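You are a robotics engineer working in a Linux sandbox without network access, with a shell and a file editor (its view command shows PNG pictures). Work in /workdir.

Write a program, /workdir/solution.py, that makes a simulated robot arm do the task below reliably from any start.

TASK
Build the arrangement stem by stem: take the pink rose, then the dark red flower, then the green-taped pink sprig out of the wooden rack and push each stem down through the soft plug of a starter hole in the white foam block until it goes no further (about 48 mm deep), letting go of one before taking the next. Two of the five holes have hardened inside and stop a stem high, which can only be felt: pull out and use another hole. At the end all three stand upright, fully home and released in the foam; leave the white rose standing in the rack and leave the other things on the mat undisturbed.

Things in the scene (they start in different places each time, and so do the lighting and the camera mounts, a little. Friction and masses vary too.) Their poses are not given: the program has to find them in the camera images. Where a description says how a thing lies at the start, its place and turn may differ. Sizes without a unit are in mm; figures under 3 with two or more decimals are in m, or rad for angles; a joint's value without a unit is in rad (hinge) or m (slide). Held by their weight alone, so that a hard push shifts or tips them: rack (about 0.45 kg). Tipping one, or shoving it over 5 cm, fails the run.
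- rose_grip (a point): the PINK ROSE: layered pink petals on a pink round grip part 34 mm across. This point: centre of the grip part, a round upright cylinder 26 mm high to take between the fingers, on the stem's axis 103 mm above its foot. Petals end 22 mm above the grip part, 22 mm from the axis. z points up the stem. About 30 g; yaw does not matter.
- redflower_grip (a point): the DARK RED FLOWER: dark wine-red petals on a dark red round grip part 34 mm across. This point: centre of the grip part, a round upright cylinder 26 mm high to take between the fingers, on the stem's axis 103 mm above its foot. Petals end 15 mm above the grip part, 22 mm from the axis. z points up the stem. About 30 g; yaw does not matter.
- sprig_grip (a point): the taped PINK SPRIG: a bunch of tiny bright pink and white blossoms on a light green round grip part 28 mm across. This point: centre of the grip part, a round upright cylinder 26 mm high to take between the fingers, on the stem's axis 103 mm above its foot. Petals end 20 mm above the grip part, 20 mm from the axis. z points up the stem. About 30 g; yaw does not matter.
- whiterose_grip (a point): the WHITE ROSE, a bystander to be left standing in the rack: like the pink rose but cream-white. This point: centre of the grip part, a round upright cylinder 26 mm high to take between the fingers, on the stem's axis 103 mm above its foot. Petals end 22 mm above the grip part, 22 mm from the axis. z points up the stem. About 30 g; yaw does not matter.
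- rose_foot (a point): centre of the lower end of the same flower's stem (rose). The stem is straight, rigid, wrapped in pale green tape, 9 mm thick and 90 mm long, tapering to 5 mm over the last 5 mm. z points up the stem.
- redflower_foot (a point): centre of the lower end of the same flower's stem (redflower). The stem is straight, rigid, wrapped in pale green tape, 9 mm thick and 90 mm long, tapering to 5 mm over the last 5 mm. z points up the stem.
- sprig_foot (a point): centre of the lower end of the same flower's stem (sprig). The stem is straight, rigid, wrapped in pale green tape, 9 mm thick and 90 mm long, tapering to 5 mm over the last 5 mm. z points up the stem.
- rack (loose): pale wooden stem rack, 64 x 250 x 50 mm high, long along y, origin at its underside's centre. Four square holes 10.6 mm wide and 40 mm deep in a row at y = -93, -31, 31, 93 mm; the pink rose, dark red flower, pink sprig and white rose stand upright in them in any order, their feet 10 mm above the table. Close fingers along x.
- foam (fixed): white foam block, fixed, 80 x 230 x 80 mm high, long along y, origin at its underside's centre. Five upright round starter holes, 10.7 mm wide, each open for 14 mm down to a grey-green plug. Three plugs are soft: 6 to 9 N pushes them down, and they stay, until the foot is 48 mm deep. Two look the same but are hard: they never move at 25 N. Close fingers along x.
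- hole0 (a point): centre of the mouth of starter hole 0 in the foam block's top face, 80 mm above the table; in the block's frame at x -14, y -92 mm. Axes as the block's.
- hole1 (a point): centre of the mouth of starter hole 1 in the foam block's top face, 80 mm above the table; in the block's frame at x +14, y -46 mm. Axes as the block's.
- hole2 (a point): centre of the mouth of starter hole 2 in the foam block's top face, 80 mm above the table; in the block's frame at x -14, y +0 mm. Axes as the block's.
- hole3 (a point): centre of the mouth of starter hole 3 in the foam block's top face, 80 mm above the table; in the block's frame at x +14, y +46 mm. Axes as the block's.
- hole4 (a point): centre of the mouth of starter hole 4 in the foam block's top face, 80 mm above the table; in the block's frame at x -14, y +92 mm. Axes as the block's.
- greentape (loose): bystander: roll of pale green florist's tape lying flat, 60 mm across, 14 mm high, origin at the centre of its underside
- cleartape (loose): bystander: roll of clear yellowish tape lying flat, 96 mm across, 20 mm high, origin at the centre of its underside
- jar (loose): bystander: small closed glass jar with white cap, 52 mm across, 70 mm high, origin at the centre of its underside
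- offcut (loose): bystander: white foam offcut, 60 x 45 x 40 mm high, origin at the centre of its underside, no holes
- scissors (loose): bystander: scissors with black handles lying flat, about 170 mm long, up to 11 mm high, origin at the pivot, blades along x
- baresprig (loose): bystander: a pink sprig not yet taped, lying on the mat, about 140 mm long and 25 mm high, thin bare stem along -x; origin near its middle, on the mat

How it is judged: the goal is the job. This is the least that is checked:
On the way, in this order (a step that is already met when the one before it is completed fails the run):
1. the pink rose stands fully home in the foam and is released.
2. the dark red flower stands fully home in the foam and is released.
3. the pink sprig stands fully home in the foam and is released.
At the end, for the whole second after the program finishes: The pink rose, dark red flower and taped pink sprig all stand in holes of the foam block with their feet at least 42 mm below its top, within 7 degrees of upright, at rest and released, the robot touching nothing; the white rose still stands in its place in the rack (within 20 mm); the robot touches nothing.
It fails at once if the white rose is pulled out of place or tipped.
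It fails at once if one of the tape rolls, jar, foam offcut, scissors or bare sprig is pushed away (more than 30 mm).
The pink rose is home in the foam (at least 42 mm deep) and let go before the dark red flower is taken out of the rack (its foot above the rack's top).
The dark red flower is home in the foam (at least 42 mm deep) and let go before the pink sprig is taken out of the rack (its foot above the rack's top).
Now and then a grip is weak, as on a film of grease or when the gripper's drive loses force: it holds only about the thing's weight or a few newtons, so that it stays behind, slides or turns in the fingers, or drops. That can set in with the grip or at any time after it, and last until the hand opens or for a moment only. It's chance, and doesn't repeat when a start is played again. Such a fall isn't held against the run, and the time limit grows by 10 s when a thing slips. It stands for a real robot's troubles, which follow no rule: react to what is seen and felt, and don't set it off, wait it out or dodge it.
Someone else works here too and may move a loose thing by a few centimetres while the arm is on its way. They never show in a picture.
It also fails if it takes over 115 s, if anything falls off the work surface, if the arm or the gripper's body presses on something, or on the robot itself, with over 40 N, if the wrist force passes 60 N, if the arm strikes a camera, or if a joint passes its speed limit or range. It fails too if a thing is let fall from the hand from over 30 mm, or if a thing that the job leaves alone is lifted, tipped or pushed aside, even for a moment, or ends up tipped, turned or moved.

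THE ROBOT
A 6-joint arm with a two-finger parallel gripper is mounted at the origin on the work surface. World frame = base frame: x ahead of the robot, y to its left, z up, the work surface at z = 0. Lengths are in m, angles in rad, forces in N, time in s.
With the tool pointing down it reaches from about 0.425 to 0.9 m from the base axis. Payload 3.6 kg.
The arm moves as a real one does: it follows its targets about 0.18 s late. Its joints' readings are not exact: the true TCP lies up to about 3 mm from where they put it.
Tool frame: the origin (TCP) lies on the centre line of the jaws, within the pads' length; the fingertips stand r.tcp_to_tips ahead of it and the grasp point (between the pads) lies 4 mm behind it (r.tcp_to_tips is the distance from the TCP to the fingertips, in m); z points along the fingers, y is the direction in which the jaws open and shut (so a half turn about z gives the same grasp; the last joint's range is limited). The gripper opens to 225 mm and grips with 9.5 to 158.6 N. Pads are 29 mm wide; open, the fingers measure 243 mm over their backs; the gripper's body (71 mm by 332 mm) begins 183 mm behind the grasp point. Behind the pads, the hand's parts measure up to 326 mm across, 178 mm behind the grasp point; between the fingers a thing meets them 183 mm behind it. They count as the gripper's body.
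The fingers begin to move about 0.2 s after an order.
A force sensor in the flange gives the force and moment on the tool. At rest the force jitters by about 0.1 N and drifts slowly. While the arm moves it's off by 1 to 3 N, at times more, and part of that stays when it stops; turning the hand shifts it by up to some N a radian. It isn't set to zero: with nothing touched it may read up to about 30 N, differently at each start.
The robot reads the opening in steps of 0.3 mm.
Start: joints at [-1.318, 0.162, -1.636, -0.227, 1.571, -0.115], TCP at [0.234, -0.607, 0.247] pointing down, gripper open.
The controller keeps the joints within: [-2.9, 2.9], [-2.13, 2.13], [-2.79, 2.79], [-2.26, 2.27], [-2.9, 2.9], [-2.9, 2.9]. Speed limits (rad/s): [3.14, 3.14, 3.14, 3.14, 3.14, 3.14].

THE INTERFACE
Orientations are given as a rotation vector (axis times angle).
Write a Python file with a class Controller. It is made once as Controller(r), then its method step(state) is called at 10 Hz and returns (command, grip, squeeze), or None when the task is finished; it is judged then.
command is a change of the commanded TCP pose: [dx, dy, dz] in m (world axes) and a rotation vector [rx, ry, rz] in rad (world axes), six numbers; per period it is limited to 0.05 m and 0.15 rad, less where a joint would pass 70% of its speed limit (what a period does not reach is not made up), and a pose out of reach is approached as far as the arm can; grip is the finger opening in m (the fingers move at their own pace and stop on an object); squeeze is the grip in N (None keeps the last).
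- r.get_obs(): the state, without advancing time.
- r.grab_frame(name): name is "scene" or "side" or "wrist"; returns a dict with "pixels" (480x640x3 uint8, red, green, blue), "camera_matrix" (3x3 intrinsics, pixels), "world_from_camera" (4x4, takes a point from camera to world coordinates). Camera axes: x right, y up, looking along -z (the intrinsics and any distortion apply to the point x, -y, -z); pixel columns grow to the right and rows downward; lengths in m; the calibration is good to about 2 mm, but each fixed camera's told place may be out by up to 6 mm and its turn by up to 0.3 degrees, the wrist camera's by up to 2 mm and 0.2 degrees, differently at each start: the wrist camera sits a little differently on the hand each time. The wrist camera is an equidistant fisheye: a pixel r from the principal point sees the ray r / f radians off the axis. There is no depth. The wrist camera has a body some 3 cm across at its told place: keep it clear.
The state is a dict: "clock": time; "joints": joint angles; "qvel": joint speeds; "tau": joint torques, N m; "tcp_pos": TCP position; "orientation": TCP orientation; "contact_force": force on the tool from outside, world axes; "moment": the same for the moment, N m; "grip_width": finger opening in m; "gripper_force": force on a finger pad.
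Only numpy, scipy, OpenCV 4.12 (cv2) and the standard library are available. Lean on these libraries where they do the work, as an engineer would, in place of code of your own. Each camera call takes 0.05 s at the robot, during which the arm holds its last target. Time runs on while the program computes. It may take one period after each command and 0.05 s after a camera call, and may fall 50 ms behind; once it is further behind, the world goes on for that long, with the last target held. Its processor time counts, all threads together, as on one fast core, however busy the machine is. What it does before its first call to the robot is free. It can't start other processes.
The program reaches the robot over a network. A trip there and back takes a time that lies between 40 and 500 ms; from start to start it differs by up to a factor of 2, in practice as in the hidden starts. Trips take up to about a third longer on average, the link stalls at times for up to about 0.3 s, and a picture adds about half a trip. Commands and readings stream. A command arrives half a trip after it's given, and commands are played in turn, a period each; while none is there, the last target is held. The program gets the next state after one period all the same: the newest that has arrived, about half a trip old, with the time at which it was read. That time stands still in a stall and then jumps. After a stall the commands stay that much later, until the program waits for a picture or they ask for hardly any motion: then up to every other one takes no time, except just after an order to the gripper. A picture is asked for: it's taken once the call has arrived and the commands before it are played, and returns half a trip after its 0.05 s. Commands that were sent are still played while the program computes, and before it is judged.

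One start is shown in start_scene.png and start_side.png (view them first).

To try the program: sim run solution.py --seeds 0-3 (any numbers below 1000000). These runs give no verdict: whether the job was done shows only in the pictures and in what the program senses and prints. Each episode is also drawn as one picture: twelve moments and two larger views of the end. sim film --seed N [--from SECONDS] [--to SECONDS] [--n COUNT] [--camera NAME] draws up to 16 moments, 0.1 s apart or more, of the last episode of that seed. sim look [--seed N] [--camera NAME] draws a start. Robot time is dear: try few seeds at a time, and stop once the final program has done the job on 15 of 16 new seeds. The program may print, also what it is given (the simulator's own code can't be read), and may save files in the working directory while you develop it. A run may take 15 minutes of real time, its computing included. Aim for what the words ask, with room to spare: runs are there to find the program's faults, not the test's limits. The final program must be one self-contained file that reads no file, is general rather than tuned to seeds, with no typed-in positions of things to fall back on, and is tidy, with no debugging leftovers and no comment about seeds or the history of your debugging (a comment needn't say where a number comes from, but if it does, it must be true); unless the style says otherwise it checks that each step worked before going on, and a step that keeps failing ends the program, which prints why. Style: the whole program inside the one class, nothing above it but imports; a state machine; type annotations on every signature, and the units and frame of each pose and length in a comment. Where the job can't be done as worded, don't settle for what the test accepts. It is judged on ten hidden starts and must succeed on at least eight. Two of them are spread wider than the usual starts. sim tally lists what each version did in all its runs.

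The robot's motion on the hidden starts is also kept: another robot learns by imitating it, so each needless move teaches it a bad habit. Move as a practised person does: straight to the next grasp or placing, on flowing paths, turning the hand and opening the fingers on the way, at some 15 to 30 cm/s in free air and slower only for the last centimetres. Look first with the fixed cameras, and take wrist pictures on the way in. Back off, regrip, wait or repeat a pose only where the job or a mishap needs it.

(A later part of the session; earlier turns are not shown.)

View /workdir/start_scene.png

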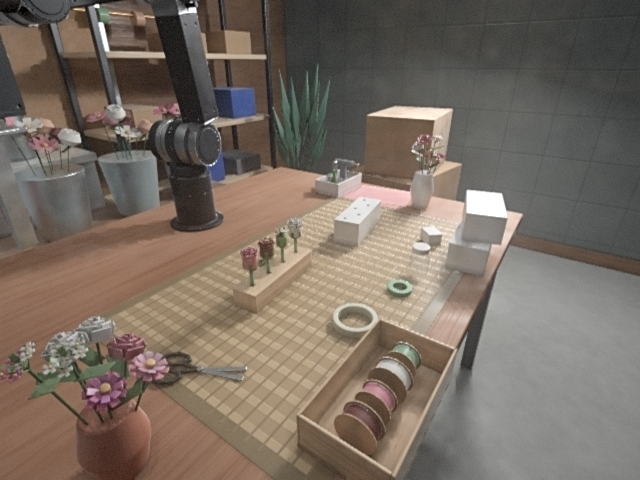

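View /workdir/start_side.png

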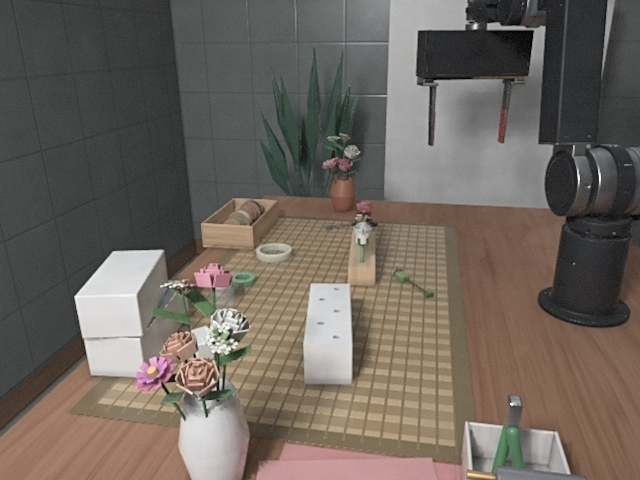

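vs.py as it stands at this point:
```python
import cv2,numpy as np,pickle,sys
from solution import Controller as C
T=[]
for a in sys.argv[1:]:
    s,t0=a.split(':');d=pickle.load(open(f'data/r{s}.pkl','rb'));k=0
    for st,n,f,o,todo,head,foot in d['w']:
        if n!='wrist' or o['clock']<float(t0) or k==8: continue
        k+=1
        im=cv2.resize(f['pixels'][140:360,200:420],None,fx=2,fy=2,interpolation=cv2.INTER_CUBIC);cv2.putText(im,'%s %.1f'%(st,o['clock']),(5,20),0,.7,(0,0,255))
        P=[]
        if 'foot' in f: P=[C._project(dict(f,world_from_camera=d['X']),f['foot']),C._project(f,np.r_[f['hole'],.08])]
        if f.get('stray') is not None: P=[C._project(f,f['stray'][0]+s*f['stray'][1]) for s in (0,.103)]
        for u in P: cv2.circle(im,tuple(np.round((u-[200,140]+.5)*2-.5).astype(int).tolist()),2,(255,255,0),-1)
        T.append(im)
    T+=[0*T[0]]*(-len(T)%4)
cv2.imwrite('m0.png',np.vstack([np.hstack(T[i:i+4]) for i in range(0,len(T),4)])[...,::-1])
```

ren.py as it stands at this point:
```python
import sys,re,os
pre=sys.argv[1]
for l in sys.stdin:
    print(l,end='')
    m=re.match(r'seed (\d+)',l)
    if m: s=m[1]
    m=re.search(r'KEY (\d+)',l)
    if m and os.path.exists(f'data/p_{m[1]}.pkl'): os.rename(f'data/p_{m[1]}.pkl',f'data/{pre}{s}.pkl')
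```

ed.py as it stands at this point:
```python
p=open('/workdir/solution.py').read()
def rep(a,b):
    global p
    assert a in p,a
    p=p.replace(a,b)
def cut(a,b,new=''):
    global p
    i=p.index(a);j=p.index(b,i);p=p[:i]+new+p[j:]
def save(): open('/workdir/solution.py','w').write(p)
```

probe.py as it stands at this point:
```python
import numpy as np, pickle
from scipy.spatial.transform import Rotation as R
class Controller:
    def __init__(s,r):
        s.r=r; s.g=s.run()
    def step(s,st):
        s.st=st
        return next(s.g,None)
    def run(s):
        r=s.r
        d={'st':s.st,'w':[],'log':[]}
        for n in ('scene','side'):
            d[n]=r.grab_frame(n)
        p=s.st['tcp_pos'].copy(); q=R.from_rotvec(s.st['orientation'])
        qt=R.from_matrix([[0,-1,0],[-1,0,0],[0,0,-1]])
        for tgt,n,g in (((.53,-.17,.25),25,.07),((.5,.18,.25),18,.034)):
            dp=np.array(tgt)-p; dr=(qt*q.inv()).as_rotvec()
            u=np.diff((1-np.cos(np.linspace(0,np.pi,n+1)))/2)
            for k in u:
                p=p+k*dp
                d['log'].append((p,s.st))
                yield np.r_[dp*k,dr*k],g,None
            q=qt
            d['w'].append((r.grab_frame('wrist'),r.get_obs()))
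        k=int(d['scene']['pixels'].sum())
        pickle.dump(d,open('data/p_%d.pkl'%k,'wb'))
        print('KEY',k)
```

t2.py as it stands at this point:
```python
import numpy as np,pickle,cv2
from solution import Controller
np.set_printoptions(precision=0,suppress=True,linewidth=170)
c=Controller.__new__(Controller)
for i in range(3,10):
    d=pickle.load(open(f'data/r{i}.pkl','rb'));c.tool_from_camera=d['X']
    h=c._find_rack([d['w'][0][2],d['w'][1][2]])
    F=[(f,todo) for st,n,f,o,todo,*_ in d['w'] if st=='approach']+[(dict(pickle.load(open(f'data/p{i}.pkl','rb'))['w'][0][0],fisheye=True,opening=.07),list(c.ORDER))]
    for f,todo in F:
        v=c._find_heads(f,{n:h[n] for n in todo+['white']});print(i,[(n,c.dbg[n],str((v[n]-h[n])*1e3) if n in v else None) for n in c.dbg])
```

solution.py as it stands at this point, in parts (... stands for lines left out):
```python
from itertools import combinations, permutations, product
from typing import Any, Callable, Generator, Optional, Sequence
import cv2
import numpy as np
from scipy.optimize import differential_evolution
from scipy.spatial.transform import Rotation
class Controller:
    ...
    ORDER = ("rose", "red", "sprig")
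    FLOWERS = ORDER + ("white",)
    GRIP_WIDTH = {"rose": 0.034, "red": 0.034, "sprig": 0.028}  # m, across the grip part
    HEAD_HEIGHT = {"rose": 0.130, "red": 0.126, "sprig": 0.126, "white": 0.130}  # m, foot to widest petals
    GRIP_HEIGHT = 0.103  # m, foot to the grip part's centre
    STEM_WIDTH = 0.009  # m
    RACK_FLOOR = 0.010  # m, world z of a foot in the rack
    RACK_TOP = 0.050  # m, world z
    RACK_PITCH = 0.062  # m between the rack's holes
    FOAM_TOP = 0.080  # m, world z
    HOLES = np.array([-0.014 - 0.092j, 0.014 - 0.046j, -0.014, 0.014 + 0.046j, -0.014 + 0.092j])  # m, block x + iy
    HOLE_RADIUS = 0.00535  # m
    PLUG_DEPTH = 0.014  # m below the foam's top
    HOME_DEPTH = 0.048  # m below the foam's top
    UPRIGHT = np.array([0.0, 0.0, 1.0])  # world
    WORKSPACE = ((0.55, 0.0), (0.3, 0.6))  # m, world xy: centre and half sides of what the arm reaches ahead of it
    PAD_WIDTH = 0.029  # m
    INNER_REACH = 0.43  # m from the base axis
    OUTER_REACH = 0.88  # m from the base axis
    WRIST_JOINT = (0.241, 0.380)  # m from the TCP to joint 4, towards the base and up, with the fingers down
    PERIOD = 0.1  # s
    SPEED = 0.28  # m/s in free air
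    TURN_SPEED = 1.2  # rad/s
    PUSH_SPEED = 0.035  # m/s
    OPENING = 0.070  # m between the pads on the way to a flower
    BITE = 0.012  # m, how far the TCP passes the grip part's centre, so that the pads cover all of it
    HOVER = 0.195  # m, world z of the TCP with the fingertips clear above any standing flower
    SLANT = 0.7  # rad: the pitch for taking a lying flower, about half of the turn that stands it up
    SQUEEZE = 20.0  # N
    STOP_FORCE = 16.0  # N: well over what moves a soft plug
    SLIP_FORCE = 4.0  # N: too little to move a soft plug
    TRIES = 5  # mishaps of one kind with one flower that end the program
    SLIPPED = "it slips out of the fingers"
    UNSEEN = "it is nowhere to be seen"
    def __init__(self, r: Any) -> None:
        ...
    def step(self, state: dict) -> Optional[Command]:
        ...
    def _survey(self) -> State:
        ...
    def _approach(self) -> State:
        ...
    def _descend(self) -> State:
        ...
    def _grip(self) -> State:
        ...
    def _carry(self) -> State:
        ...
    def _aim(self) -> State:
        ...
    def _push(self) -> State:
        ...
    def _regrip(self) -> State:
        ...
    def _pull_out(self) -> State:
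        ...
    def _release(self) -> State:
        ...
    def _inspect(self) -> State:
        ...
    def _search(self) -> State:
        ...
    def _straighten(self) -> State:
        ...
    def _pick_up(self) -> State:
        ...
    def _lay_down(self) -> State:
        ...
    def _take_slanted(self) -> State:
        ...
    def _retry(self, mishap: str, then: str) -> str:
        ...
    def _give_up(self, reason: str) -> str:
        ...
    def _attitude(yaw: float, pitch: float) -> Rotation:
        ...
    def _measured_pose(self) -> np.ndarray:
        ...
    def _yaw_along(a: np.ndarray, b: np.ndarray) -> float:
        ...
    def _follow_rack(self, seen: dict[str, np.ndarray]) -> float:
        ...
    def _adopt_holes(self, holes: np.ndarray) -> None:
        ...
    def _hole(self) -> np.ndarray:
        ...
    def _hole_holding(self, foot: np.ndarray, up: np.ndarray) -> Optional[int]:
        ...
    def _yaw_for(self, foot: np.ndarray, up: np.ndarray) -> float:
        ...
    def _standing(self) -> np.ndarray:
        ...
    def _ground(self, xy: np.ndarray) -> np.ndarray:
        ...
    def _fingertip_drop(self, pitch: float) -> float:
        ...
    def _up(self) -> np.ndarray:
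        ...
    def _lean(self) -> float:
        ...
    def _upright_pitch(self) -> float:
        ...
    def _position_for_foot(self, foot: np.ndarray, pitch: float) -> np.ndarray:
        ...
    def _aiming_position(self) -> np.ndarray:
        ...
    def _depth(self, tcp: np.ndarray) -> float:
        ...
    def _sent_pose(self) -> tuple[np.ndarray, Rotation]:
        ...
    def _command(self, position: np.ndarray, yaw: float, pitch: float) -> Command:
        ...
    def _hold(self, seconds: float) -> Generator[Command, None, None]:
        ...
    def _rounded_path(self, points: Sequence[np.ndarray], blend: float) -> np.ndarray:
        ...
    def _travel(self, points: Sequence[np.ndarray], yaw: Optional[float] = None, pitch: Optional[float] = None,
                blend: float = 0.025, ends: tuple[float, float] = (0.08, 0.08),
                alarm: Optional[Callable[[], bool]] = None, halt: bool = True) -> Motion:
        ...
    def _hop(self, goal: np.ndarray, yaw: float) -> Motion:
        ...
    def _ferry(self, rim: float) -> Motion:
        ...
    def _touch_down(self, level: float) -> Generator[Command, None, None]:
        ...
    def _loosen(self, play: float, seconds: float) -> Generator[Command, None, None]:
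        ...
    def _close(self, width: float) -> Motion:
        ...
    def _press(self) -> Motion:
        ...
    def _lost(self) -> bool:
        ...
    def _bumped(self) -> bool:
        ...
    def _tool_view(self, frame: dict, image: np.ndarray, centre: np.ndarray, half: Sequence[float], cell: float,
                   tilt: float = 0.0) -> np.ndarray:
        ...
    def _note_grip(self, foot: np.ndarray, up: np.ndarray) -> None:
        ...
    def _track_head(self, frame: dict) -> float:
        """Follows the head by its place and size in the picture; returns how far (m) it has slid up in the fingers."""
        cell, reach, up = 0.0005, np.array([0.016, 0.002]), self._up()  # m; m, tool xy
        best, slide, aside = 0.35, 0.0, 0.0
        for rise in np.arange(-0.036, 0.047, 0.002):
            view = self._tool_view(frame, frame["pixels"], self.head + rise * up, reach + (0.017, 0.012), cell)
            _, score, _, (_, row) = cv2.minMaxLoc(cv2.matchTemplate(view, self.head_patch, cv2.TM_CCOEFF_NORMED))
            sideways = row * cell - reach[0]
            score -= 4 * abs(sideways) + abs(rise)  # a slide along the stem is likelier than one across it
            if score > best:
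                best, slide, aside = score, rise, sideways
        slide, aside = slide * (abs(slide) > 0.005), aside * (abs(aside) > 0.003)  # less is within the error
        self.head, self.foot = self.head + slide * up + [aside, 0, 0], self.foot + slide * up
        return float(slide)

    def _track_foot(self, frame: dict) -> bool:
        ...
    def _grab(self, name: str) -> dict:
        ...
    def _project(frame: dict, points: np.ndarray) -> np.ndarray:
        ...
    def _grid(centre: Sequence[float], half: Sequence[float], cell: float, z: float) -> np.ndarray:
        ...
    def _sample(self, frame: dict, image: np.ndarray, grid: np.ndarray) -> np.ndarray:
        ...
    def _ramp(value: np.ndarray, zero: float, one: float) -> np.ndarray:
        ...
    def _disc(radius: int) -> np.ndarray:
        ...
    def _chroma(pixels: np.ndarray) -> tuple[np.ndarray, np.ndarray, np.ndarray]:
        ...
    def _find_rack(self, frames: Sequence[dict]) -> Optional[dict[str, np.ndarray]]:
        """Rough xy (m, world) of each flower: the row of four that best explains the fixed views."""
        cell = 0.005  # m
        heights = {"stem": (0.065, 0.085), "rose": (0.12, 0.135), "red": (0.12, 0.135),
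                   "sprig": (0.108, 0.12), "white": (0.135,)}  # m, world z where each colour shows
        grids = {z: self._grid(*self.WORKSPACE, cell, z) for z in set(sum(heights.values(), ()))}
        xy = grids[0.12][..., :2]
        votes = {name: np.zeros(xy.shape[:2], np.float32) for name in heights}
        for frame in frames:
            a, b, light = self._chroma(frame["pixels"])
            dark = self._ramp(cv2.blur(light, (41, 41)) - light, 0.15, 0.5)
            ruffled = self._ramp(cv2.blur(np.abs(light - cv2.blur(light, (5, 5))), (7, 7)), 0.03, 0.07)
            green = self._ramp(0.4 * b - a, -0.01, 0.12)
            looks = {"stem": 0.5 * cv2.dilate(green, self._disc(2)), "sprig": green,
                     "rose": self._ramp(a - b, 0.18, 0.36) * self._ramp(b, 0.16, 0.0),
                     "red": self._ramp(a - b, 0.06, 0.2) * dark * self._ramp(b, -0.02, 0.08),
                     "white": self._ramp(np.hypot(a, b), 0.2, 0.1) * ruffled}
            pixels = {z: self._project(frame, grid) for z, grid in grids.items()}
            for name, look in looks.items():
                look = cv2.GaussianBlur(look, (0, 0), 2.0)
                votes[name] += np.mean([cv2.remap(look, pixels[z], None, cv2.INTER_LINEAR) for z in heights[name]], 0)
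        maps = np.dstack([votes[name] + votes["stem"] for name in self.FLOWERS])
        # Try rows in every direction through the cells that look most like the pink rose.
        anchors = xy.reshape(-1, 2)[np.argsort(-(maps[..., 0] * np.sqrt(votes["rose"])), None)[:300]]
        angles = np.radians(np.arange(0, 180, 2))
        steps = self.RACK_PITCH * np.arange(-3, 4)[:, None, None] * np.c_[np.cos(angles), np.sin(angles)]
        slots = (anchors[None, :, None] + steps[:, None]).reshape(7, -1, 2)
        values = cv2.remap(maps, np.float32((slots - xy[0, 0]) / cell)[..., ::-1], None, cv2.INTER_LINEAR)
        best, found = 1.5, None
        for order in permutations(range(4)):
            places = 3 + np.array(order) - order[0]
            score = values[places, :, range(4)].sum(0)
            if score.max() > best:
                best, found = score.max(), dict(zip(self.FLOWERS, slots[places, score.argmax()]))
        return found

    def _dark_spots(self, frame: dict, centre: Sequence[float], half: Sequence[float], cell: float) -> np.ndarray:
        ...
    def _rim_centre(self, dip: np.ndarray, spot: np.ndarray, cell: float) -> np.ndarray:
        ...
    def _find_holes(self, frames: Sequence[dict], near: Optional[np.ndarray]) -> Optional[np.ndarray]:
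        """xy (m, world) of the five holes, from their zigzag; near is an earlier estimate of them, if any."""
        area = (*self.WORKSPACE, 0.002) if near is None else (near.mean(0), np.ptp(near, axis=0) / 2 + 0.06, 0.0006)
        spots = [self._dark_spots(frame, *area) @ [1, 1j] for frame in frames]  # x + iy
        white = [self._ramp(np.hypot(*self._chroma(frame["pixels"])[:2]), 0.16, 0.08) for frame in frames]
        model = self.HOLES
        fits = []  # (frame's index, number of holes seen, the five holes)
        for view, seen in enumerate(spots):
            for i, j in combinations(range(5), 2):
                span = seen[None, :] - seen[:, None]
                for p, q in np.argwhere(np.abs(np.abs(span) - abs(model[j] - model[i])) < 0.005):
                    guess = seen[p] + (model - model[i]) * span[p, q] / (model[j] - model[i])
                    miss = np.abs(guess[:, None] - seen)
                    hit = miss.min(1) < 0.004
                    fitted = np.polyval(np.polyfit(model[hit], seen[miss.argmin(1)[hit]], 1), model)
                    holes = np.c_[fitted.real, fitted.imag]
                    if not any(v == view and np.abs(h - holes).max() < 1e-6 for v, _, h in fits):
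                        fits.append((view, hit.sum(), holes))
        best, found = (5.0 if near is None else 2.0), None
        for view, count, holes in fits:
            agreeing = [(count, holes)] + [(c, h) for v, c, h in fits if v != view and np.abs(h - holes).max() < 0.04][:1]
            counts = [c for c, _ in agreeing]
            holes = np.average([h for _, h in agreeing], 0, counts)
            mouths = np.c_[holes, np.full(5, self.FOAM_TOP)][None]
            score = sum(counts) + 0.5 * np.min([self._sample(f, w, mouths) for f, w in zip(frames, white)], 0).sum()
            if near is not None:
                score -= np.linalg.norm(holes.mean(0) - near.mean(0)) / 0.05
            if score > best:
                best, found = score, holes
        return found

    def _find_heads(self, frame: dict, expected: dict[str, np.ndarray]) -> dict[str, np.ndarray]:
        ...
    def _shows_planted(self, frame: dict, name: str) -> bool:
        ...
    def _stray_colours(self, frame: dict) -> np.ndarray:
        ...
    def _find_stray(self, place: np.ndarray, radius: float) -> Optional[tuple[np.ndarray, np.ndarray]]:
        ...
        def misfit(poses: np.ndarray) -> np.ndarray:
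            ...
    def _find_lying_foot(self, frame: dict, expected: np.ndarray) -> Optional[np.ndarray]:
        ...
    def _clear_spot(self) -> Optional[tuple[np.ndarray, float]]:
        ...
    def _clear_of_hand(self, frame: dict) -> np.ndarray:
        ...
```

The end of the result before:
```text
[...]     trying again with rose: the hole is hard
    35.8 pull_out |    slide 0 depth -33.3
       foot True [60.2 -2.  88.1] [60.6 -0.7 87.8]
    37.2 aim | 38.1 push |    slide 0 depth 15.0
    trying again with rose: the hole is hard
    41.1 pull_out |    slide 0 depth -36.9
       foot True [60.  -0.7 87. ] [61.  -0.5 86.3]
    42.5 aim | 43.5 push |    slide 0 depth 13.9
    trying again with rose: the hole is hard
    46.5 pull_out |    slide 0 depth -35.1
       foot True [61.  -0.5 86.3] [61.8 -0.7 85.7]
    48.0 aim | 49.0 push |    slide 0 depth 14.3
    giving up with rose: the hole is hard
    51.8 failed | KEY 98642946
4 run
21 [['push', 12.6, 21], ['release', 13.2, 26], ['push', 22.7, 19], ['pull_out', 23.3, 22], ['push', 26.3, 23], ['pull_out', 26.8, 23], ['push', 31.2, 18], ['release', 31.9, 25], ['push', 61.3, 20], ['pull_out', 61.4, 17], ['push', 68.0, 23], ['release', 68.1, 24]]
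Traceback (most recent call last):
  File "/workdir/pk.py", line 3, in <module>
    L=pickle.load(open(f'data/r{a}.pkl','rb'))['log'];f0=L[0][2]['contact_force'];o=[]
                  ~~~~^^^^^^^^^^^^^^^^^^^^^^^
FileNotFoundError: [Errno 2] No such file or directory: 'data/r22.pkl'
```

```bash
cd /workdir; grep -A5 "^seed 22:" o.txt; sim film --seed 22 --from 2.0 --to 5 --n 16 --camera wrist | tee f.txt; cp $(grep -o '/workdir/pics/[^ ]*png' f.txt) m1.png; python3 vs.py 24:20 21:51
```

View /workdir/m1.png

View /workdir/m0.png

```text
seed 22: stopped at 4.95 s: the force at the wrist passed 60 N (4.95 s, 0.28 s of it while the program computed)
  peaks (forces smoothed over 0.04 s; joint_speed as a share of its limit): {'wrist_N': 63.12, 'joint_speed': 0.21}
  printed:
    0.0 approach | trying again with rose: the rack has moved
    3.5 descend | 4.7 grip | 
seed 23: ran (60.63 s, 1.35 s of it while the program computed)
picture: /workdir/pics/part_0_22.png
```

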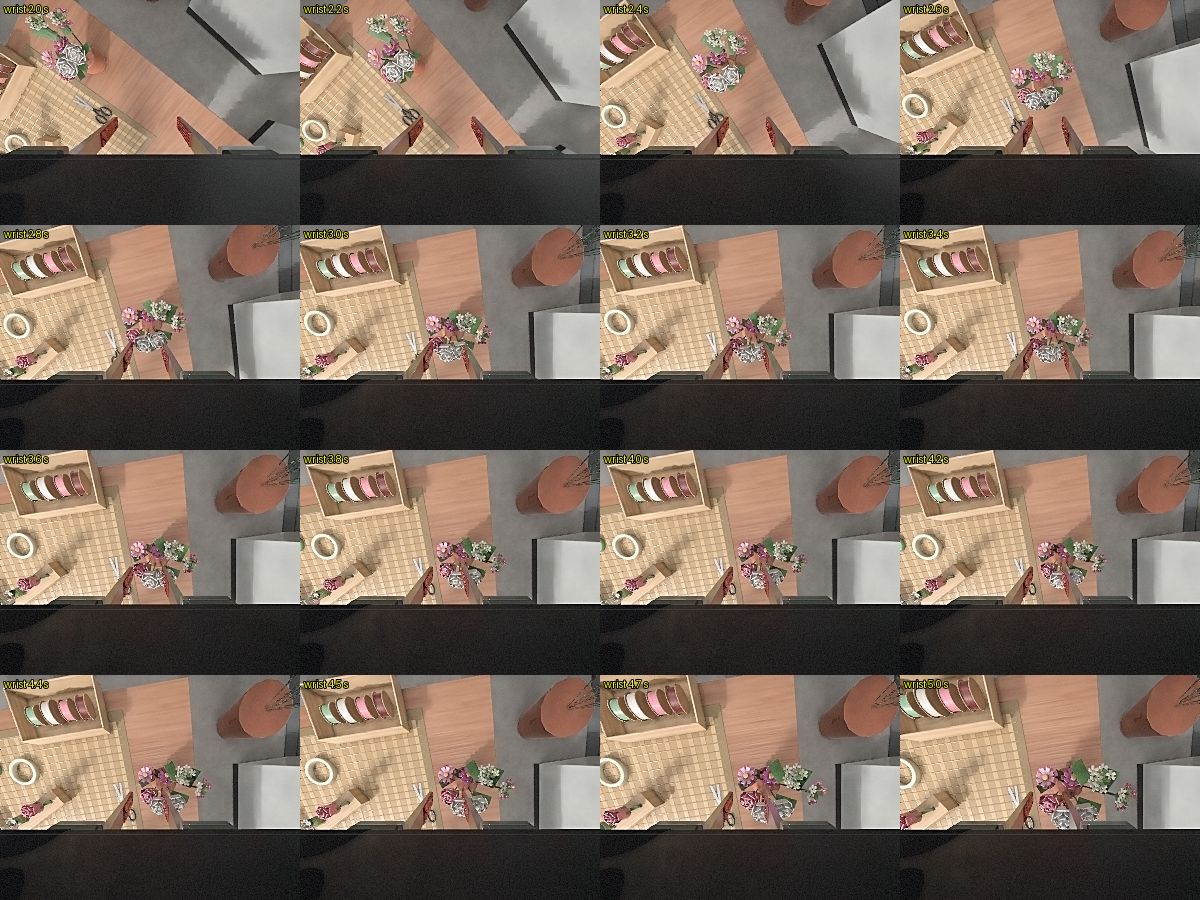

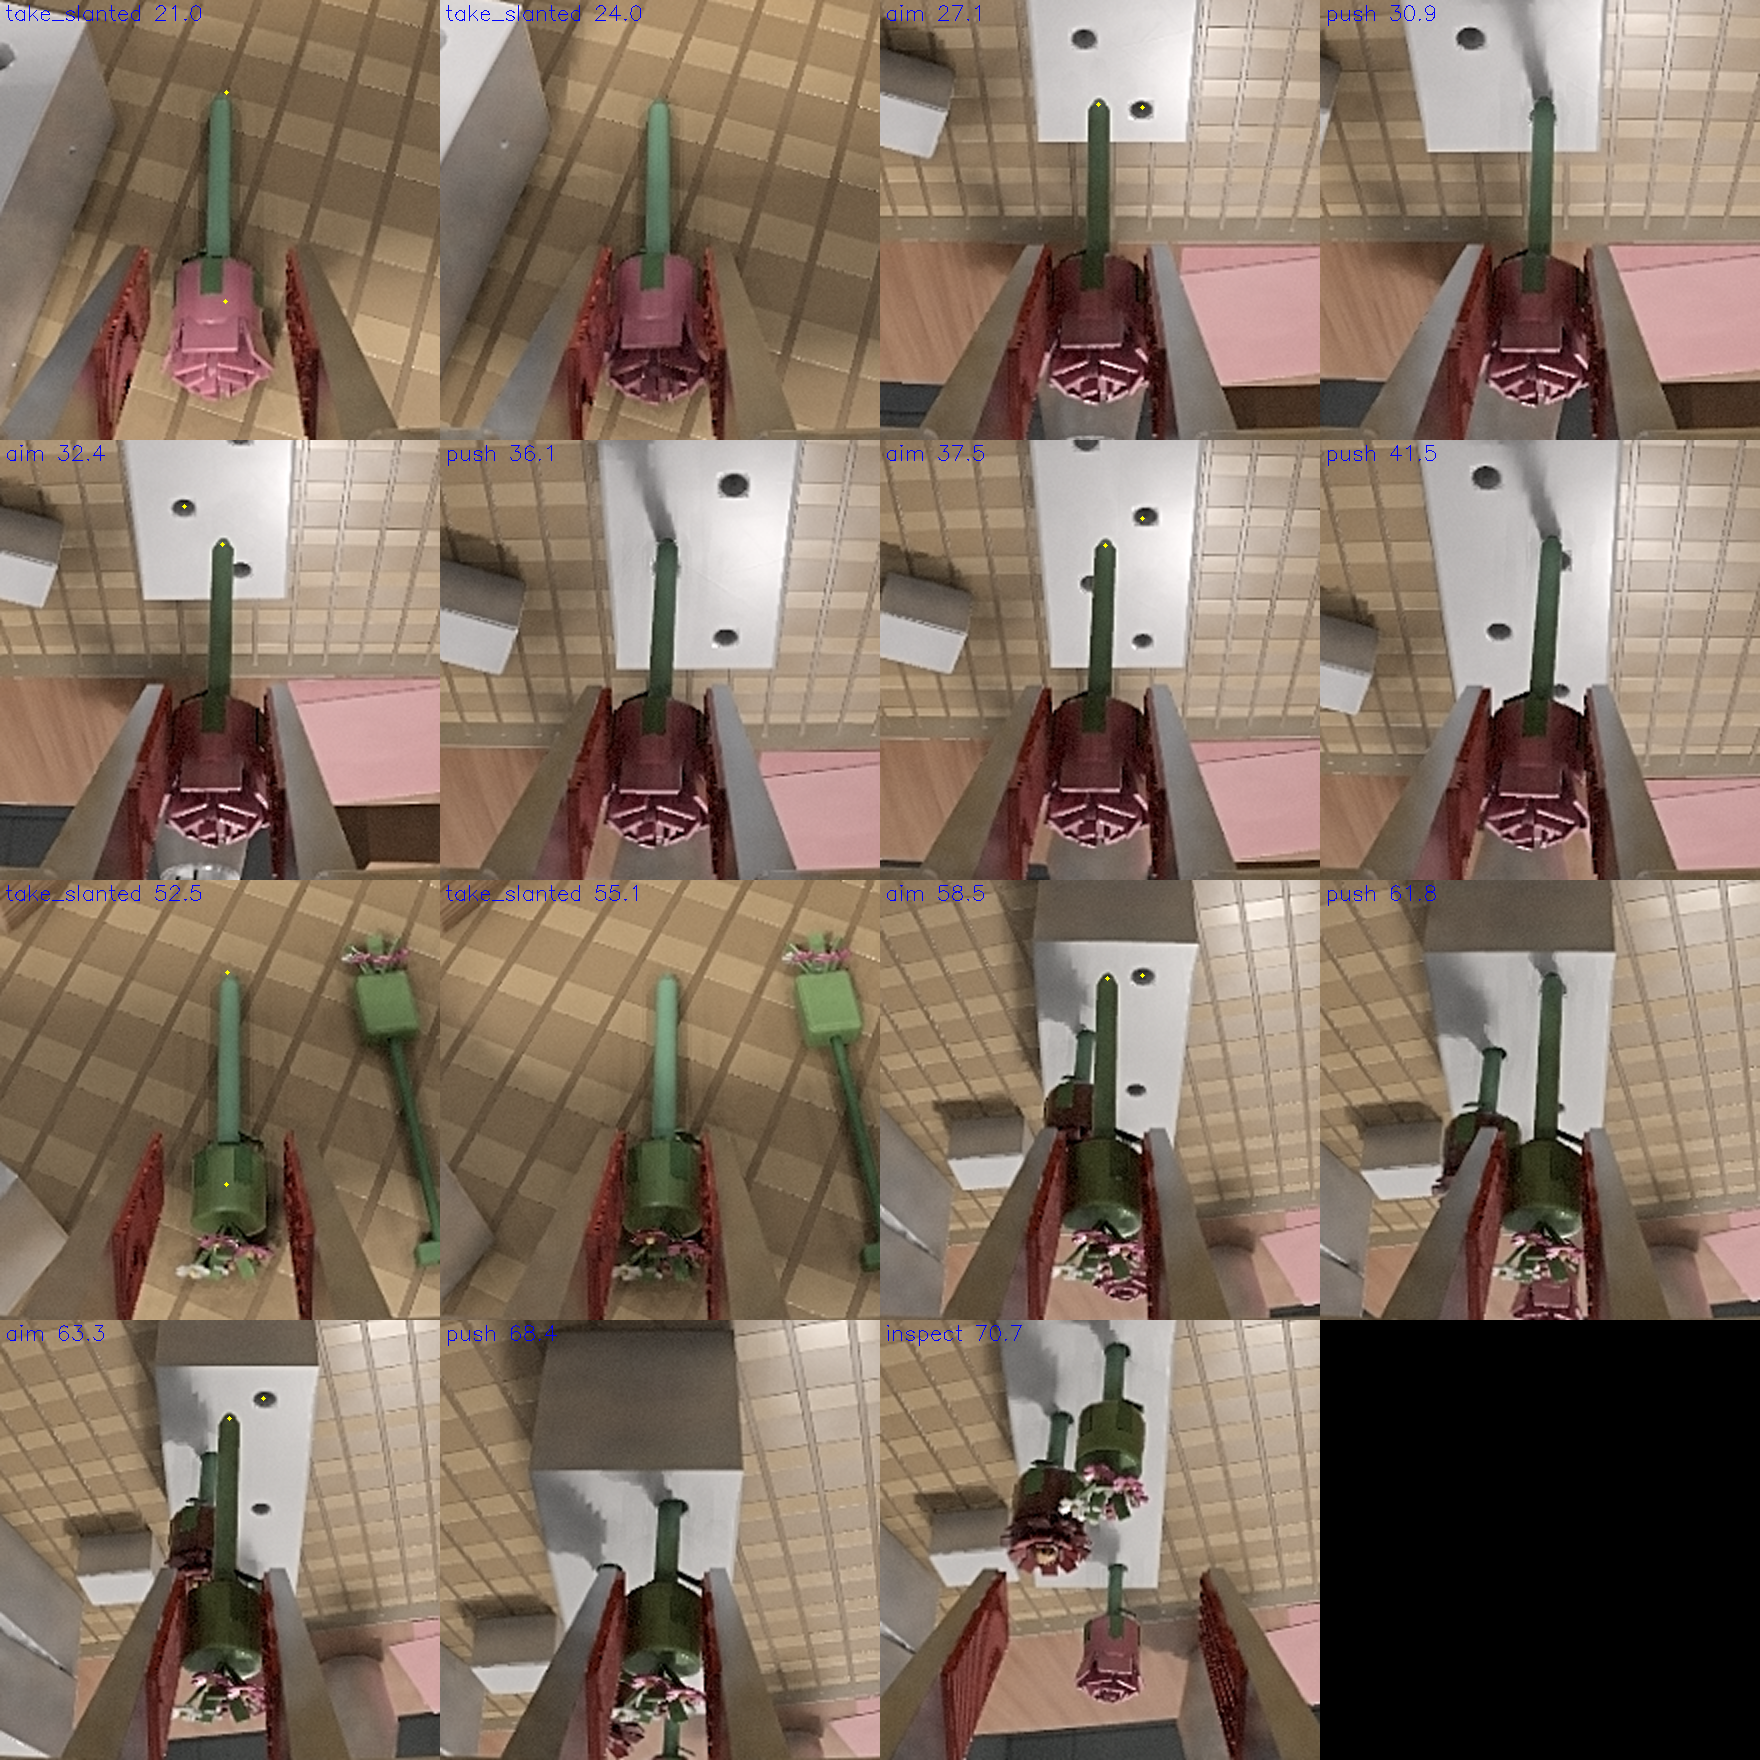

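```bash
cd /workdir; cat > probe.py <<'E'
import pickle
class Controller:
    def __init__(s,r): s.r=r
    def step(s,st):
        d={n:s.r.grab_frame(n) for n in ('scene','side')}
        k=int(d['scene']['pixels'].sum()); pickle.dump(d,open('data/p_%d.pkl'%k,'wb')); print('KEY',k)
E
sim run probe.py --seeds 22 > o.txt; python3 ren.py p <o.txt >/dev/null; sim run probe.py --seeds 25-48 > o.txt; python3 ren.py p <o.txt |tail -1
cat > e8.py <<'E'
from ed import *
rep('''"white": (0.135,)}  # m, world z where each colour shows''','''"white": (0.135,), "clutter": (0.0, 0.025)}  # m, world z where each shows''')
rep('''            pixels = {z: self._project''','''            looks["clutter"] = cv2.blur(np.maximum(self._ramp(a - b, 0.1, 0.25), green), (15, 15))  # neither wood nor mat
            pixels = {z: self._project''')
rep('''votes[name] + votes["stem"] for name''','''votes[name] + votes["stem"] - 2 * votes["clutter"] for name''')
rep("        best, found = 1.5, None","        best, found = 1.5, None#D")
save()
E
cp solution.py old.py; python3 e8.py; sed -i 's/#D$//' solution.py
cat > t4.py <<'E'
import numpy as np,pickle,cv2,os,re
np.set_printoptions(precision=2,suppress=True,linewidth=170)
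def load(fn):
    s=open(fn).read()
    s=s.replace("        best, found = 1.5, None","        best, found = -9, None").replace("slots[places, score.argmax()]))\n        return found","slots[places, score.argmax()]))\n        self.sc=best\n        return found")
    s=s.replace("        # Try rows in every","        if self.ex is not None: maps[np.linalg.norm(xy-self.ex,axis=-1)<.16]=-1\n        # Try rows in every")
    s=s.replace("            if score > best:\n                best, found = score, holes","            self.all.append((score,holes))\n            if score > best:\n                best, found = score, holes")
    g={};exec(s,g);return g['Controller'].__new__(g['Controller'])
C=[load('old.py'),load('solution.py')];T=[]
for i in range(49):
    if os.path.exists(f'data/p{i}.pkl'): d=pickle.load(open(f'data/p{i}.pkl','rb'));fr=[dict(d[n],fisheye=False) for n in ('scene','side')]
    else: d=pickle.load(open(f'data/r{i}.pkl','rb'));fr=[d['w'][0][2],d['w'][1][2]]
    o=[]
    for c in C:
        c.ex=None;h=c._find_rack(fr);o.append(c.sc);m=c.ex=np.mean(list(h.values()),0);c._find_rack(fr);o.append(c.sc)
    c.all=[];H=c._find_holes(fr,None)
    print(i,np.array(o),m,round(np.degrees(c._yaw_along(h['rose'],h['white']))+90),'foam',None if H is None else (H[2],round(np.degrees(c._yaw_along(H[0],H[4]))+90),H[4,1]>H[0,1],np.array([max(s for s,_ in c.all),max([s for s,x in c.all if abs(x-H).max()>.03]+[0])])))
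    f=fr[0];im=f['pixels'].copy()
    for n,p in h.items(): cv2.circle(im,tuple(map(round,c._project(f,np.r_[p,.125]))),1,dict(rose=(255,0,255),red=(255,0,0),sprig=(0,255,0),white=(0,255,255))[n],-1)
    u=c._project(f,np.r_[m,.1]).astype(int);T.append(cv2.resize(im[u[1]-45:u[1]+45,u[0]-60:u[0]+60],None,fx=2,fy=2))
cv2.imwrite('m0.png',np.vstack([np.hstack(T[i:i+7]) for i in range(0,49,7)])[...,::-1])
E
python3 t4.py
```

View /workdir/m0.png

```text
24 run
0 [7.65 4.92 6.58 3.59] [ 0.54 -0.08] 36 foam (array([0.54, 0.24]), -16, np.True_, array([11.5, 10. ]))
1 [7.45 5.01 6.38 2.87] [ 0.62 -0.09] 24 foam (array([0.48, 0.26]), 15, np.True_, array([10.5,  9. ]))
2 [9.44 4.57 9.36 3.71] [ 0.55 -0.3 ] -24 foam (array([0.47, 0.05]), -14, np.True_, array([10.5 ,  9.03]))
3 [7.48 4.69 7.12 3.68] [ 0.45 -0.13] -10 foam (array([0.47, 0.15]), 3, np.True_, array([12.5 , 10.09]))
4 [6.43 4.66 6.04 3.5 ] [ 0.55 -0.3 ] -2 foam (array([0.54, 0.18]), -14, np.True_, array([11.5 , 10.19]))
5 [7.5  5.37 6.17 3.86] [ 0.63 -0.07] 30 foam (array([0.56, 0.3 ]), -7, np.True_, array([11.5, 10. ]))
6 [6.33 4.71 5.91 3.58] [ 0.52 -0.27] 20 foam (array([0.43, 0.22]), -4, np.True_, array([12.5, 10.2]))
7 [7.72 4.54 6.22 3.58] [ 0.63 -0.13] 28 foam (array([0.52, 0.18]), -10, np.True_, array([11.16, 10.42]))
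8 [7.06 4.47 7.02 3.07] [ 0.47 -0.29] -28 foam (array([0.49, 0.25]), 10, np.True_, array([11.5, 10. ]))
9 [6.1  4.74 4.59 3.02] [ 0.64 -0.15] 18 foam (array([0.58, 0.19]), 10, np.True_, array([12.5, 10. ]))
10 [5.32 4.21 5.09 3.16] [ 0.53 -0.18] -6 foam (array([0.51, 0.15]), -12, np.True_, array([11.5,  9.5]))
11 [6.71 4.39 6.55 3.55] [ 0.54 -0.14] -2 foam (array([0.63, 0.13]), -16, np.True_, array([12.5 , 10.02]))
12 [8.41 5.01 8.38 3.55] [ 0.47 -0.26] -40 foam (array([0.43, 0.24]), -11, np.True_, array([10.5,  9. ]))
13 [8.39 4.51 8.1  3.49] [ 0.45 -0.22] 16 foam (array([0.65, 0.09]), -8, np.True_, array([12.5, 10. ]))
14 [5.52 4.3  4.58 3.71] [ 0.58 -0.21] 8 foam (array([0.56, 0.06]), 13, np.True_, array([12.5, 10. ]))
15 [8.74 4.94 8.37 3.38] [ 0.5  -0.28] -10 foam (array([0.51, 0.18]), -16, np.True_, array([12.5, 10. ]))
16 [9.34 5.25 8.69 3.65] [ 0.43 -0.1 ] -18 foam (array([0.45, 0.17]), -5, np.True_, array([11.5, 10. ]))
17 [7.88 5.19 7.61 3.39] [ 0.52 -0.2 ] -14 foam (array([0.52, 0.11]), -5, np.True_, array([11.5, 10. ]))
18 [7.48 4.28 6.92 3.7 ] [ 0.59 -0.16] 26 foam (array([0.44, 0.25]), -14, np.True_, array([12.5, 10. ]))
19 [7.37 4.29 7.1  3.37] [ 0.58 -0.27] 0 foam (array([0.59, 0.22]), -15, np.True_, array([12.5, 10. ]))
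20 [9.47 4.92 8.12 3.14] [ 0.67 -0.24] 8 foam (array([0.5 , 0.23]), 1, np.True_, array([12.5 , 10.05]))
21 [9.   4.65 8.73 3.72] [ 0.64 -0.13] -14 foam (array([0.6 , 0.22]), -14, np.True_, array([12.5 , 10.01]))
22 [4.9  4.8  4.54 3.15] [ 0.57 -0.12] 28 foam (array([0.49, 0.19]), 5, np.True_, array([12.5 , 10.28]))
23 [8.38 4.66 8.22 3.65] [ 0.54 -0.3 ] -18 foam (array([0.5 , 0.17]), -13, np.True_, array([11.5, 10. ]))
24 [6.14 4.41 5.14 3.73] [ 0.47 -0.15] -6 foam (array([0.57, 0.21]), 0, np.True_, array([12.5, 10. ]))
25 [8.24 4.92 7.67 3.54] [ 0.57 -0.2 ] -4 foam (array([0.58, 0.08]), -5, np.True_, array([12.5, 10. ]))
26 [7.17 5.46 6.37 3.34] [ 0.52 -0.13] -2 foam (array([0.58, 0.26]), 8, np.True_, array([12.5, 10. ]))
27 [6.81 5.29 5.54 3.6 ] [ 0.54 -0.21] 10 foam (array([0.56, 0.21]), -6, np.True_, array([10.5,  9. ]))
28 [6.22 5.43 5.19 3.32] [ 0.62 -0.18] -4 foam (array([0.58, 0.18]), -16, np.True_, array([10.5,  9. ]))
29 [7.24 4.6  6.76 3.52] [ 0.57 -0.09] 26 foam (array([0.53, 0.23]), -8, np.True_, array([12.5, 10. ]))
30 [7.2  5.23 6.1  4.21] [ 0.54 -0.15] 16 foam (array([0.48, 0.19]), 3, np.True_, array([11.5, 10. ]))
31 [8.   4.5  7.83 3.29] [ 0.48 -0.15] 28 foam (array([0.52, 0.1 ]), -1, np.True_, array([10.5 ,  9.14]))
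32 [8.87 4.18 8.76 3.51] [ 0.45 -0.32] -24 foam (array([0.61, 0.12]), -6, np.True_, array([12.5 , 10.25]))
33 [7.13 5.09 7.03 3.31] [ 0.48 -0.32] -26 foam (array([0.51, 0.18]), -9, np.True_, array([12.5 , 10.33]))
34 [6.16 4.47 5.9  3.51] [ 0.45 -0.21] -8 foam (array([0.61, 0.12]), 5, np.True_, array([11.5,  9.5]))
35 [7.78 4.78 7.24 3.52] [ 0.57 -0.33] -8 foam (array([0.51, 0.11]), 15, np.True_, array([12.5, 10. ]))
36 [7.96 4.41 7.66 3.6 ] [ 0.54 -0.12] 22 foam (array([0.54, 0.22]), -3, np.True_, array([12.5, 10. ]))
37 [4.86 4.4  4.58 2.98] [ 0.48 -0.1 ] -8 foam (array([0.51, 0.2 ]), 7, np.True_, array([12.5 , 10.14]))
38 [8.13 4.57 6.95 3.72] [ 0.5  -0.24] 12 foam (array([0.49, 0.14]), 4, np.True_, array([12.5, 10. ]))
39 [5.29 4.15 5.18 3.3 ] [ 0.55 -0.19] -8 foam (array([0.53, 0.17]), -7, np.True_, array([12.5 , 10.22]))
40 [8.69 4.71 8.45 3.37] [ 0.64 -0.27] -10 foam (array([0.51, 0.3 ]), -15, np.True_, array([11.5, 10. ]))
41 [7.16 4.92 7.12 3.15] [ 0.56 -0.29] -12 foam (array([0.61, 0.2 ]), 11, np.True_, array([12.5 , 10.25]))
42 [8.79 4.81 8.3  3.58] [ 0.42 -0.23] -12 foam (array([0.6 , 0.18]), 7, np.True_, array([12.5 , 10.16]))
43 [6.67 4.62 6.55 3.35] [ 0.62 -0.13] -4 foam (array([0.64, 0.18]), 12, np.True_, array([12.5 , 10.44]))
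44 [7.08 4.54 6.91 2.99] [ 0.45 -0.35] -12 foam (array([0.56, 0.23]), 16, np.True_, array([12.5 , 10.09]))
45 [7.49 4.61 7.14 3.59] [ 0.44 -0.13] -8 foam (array([0.57, 0.22]), 11, np.True_, array([12.5 , 10.05]))
46 [6.58 4.3  5.27 3.19] [ 0.49 -0.26] 10 foam (array([0.53, 0.15]), 4, np.True_, array([10.5 ,  8.37]))
47 [8.09 4.72 7.86 3.61] [ 0.52 -0.26] -18 foam (array([0.44, 0.08]), -13, np.True_, array([11.5 , 10.27]))
48 [6.62 4.46 6.15 3.39] [ 0.55 -0.18] 22 foam (array([0.49, 0.14]), 7, np.True_, array([12.5 , 10.39]))
```

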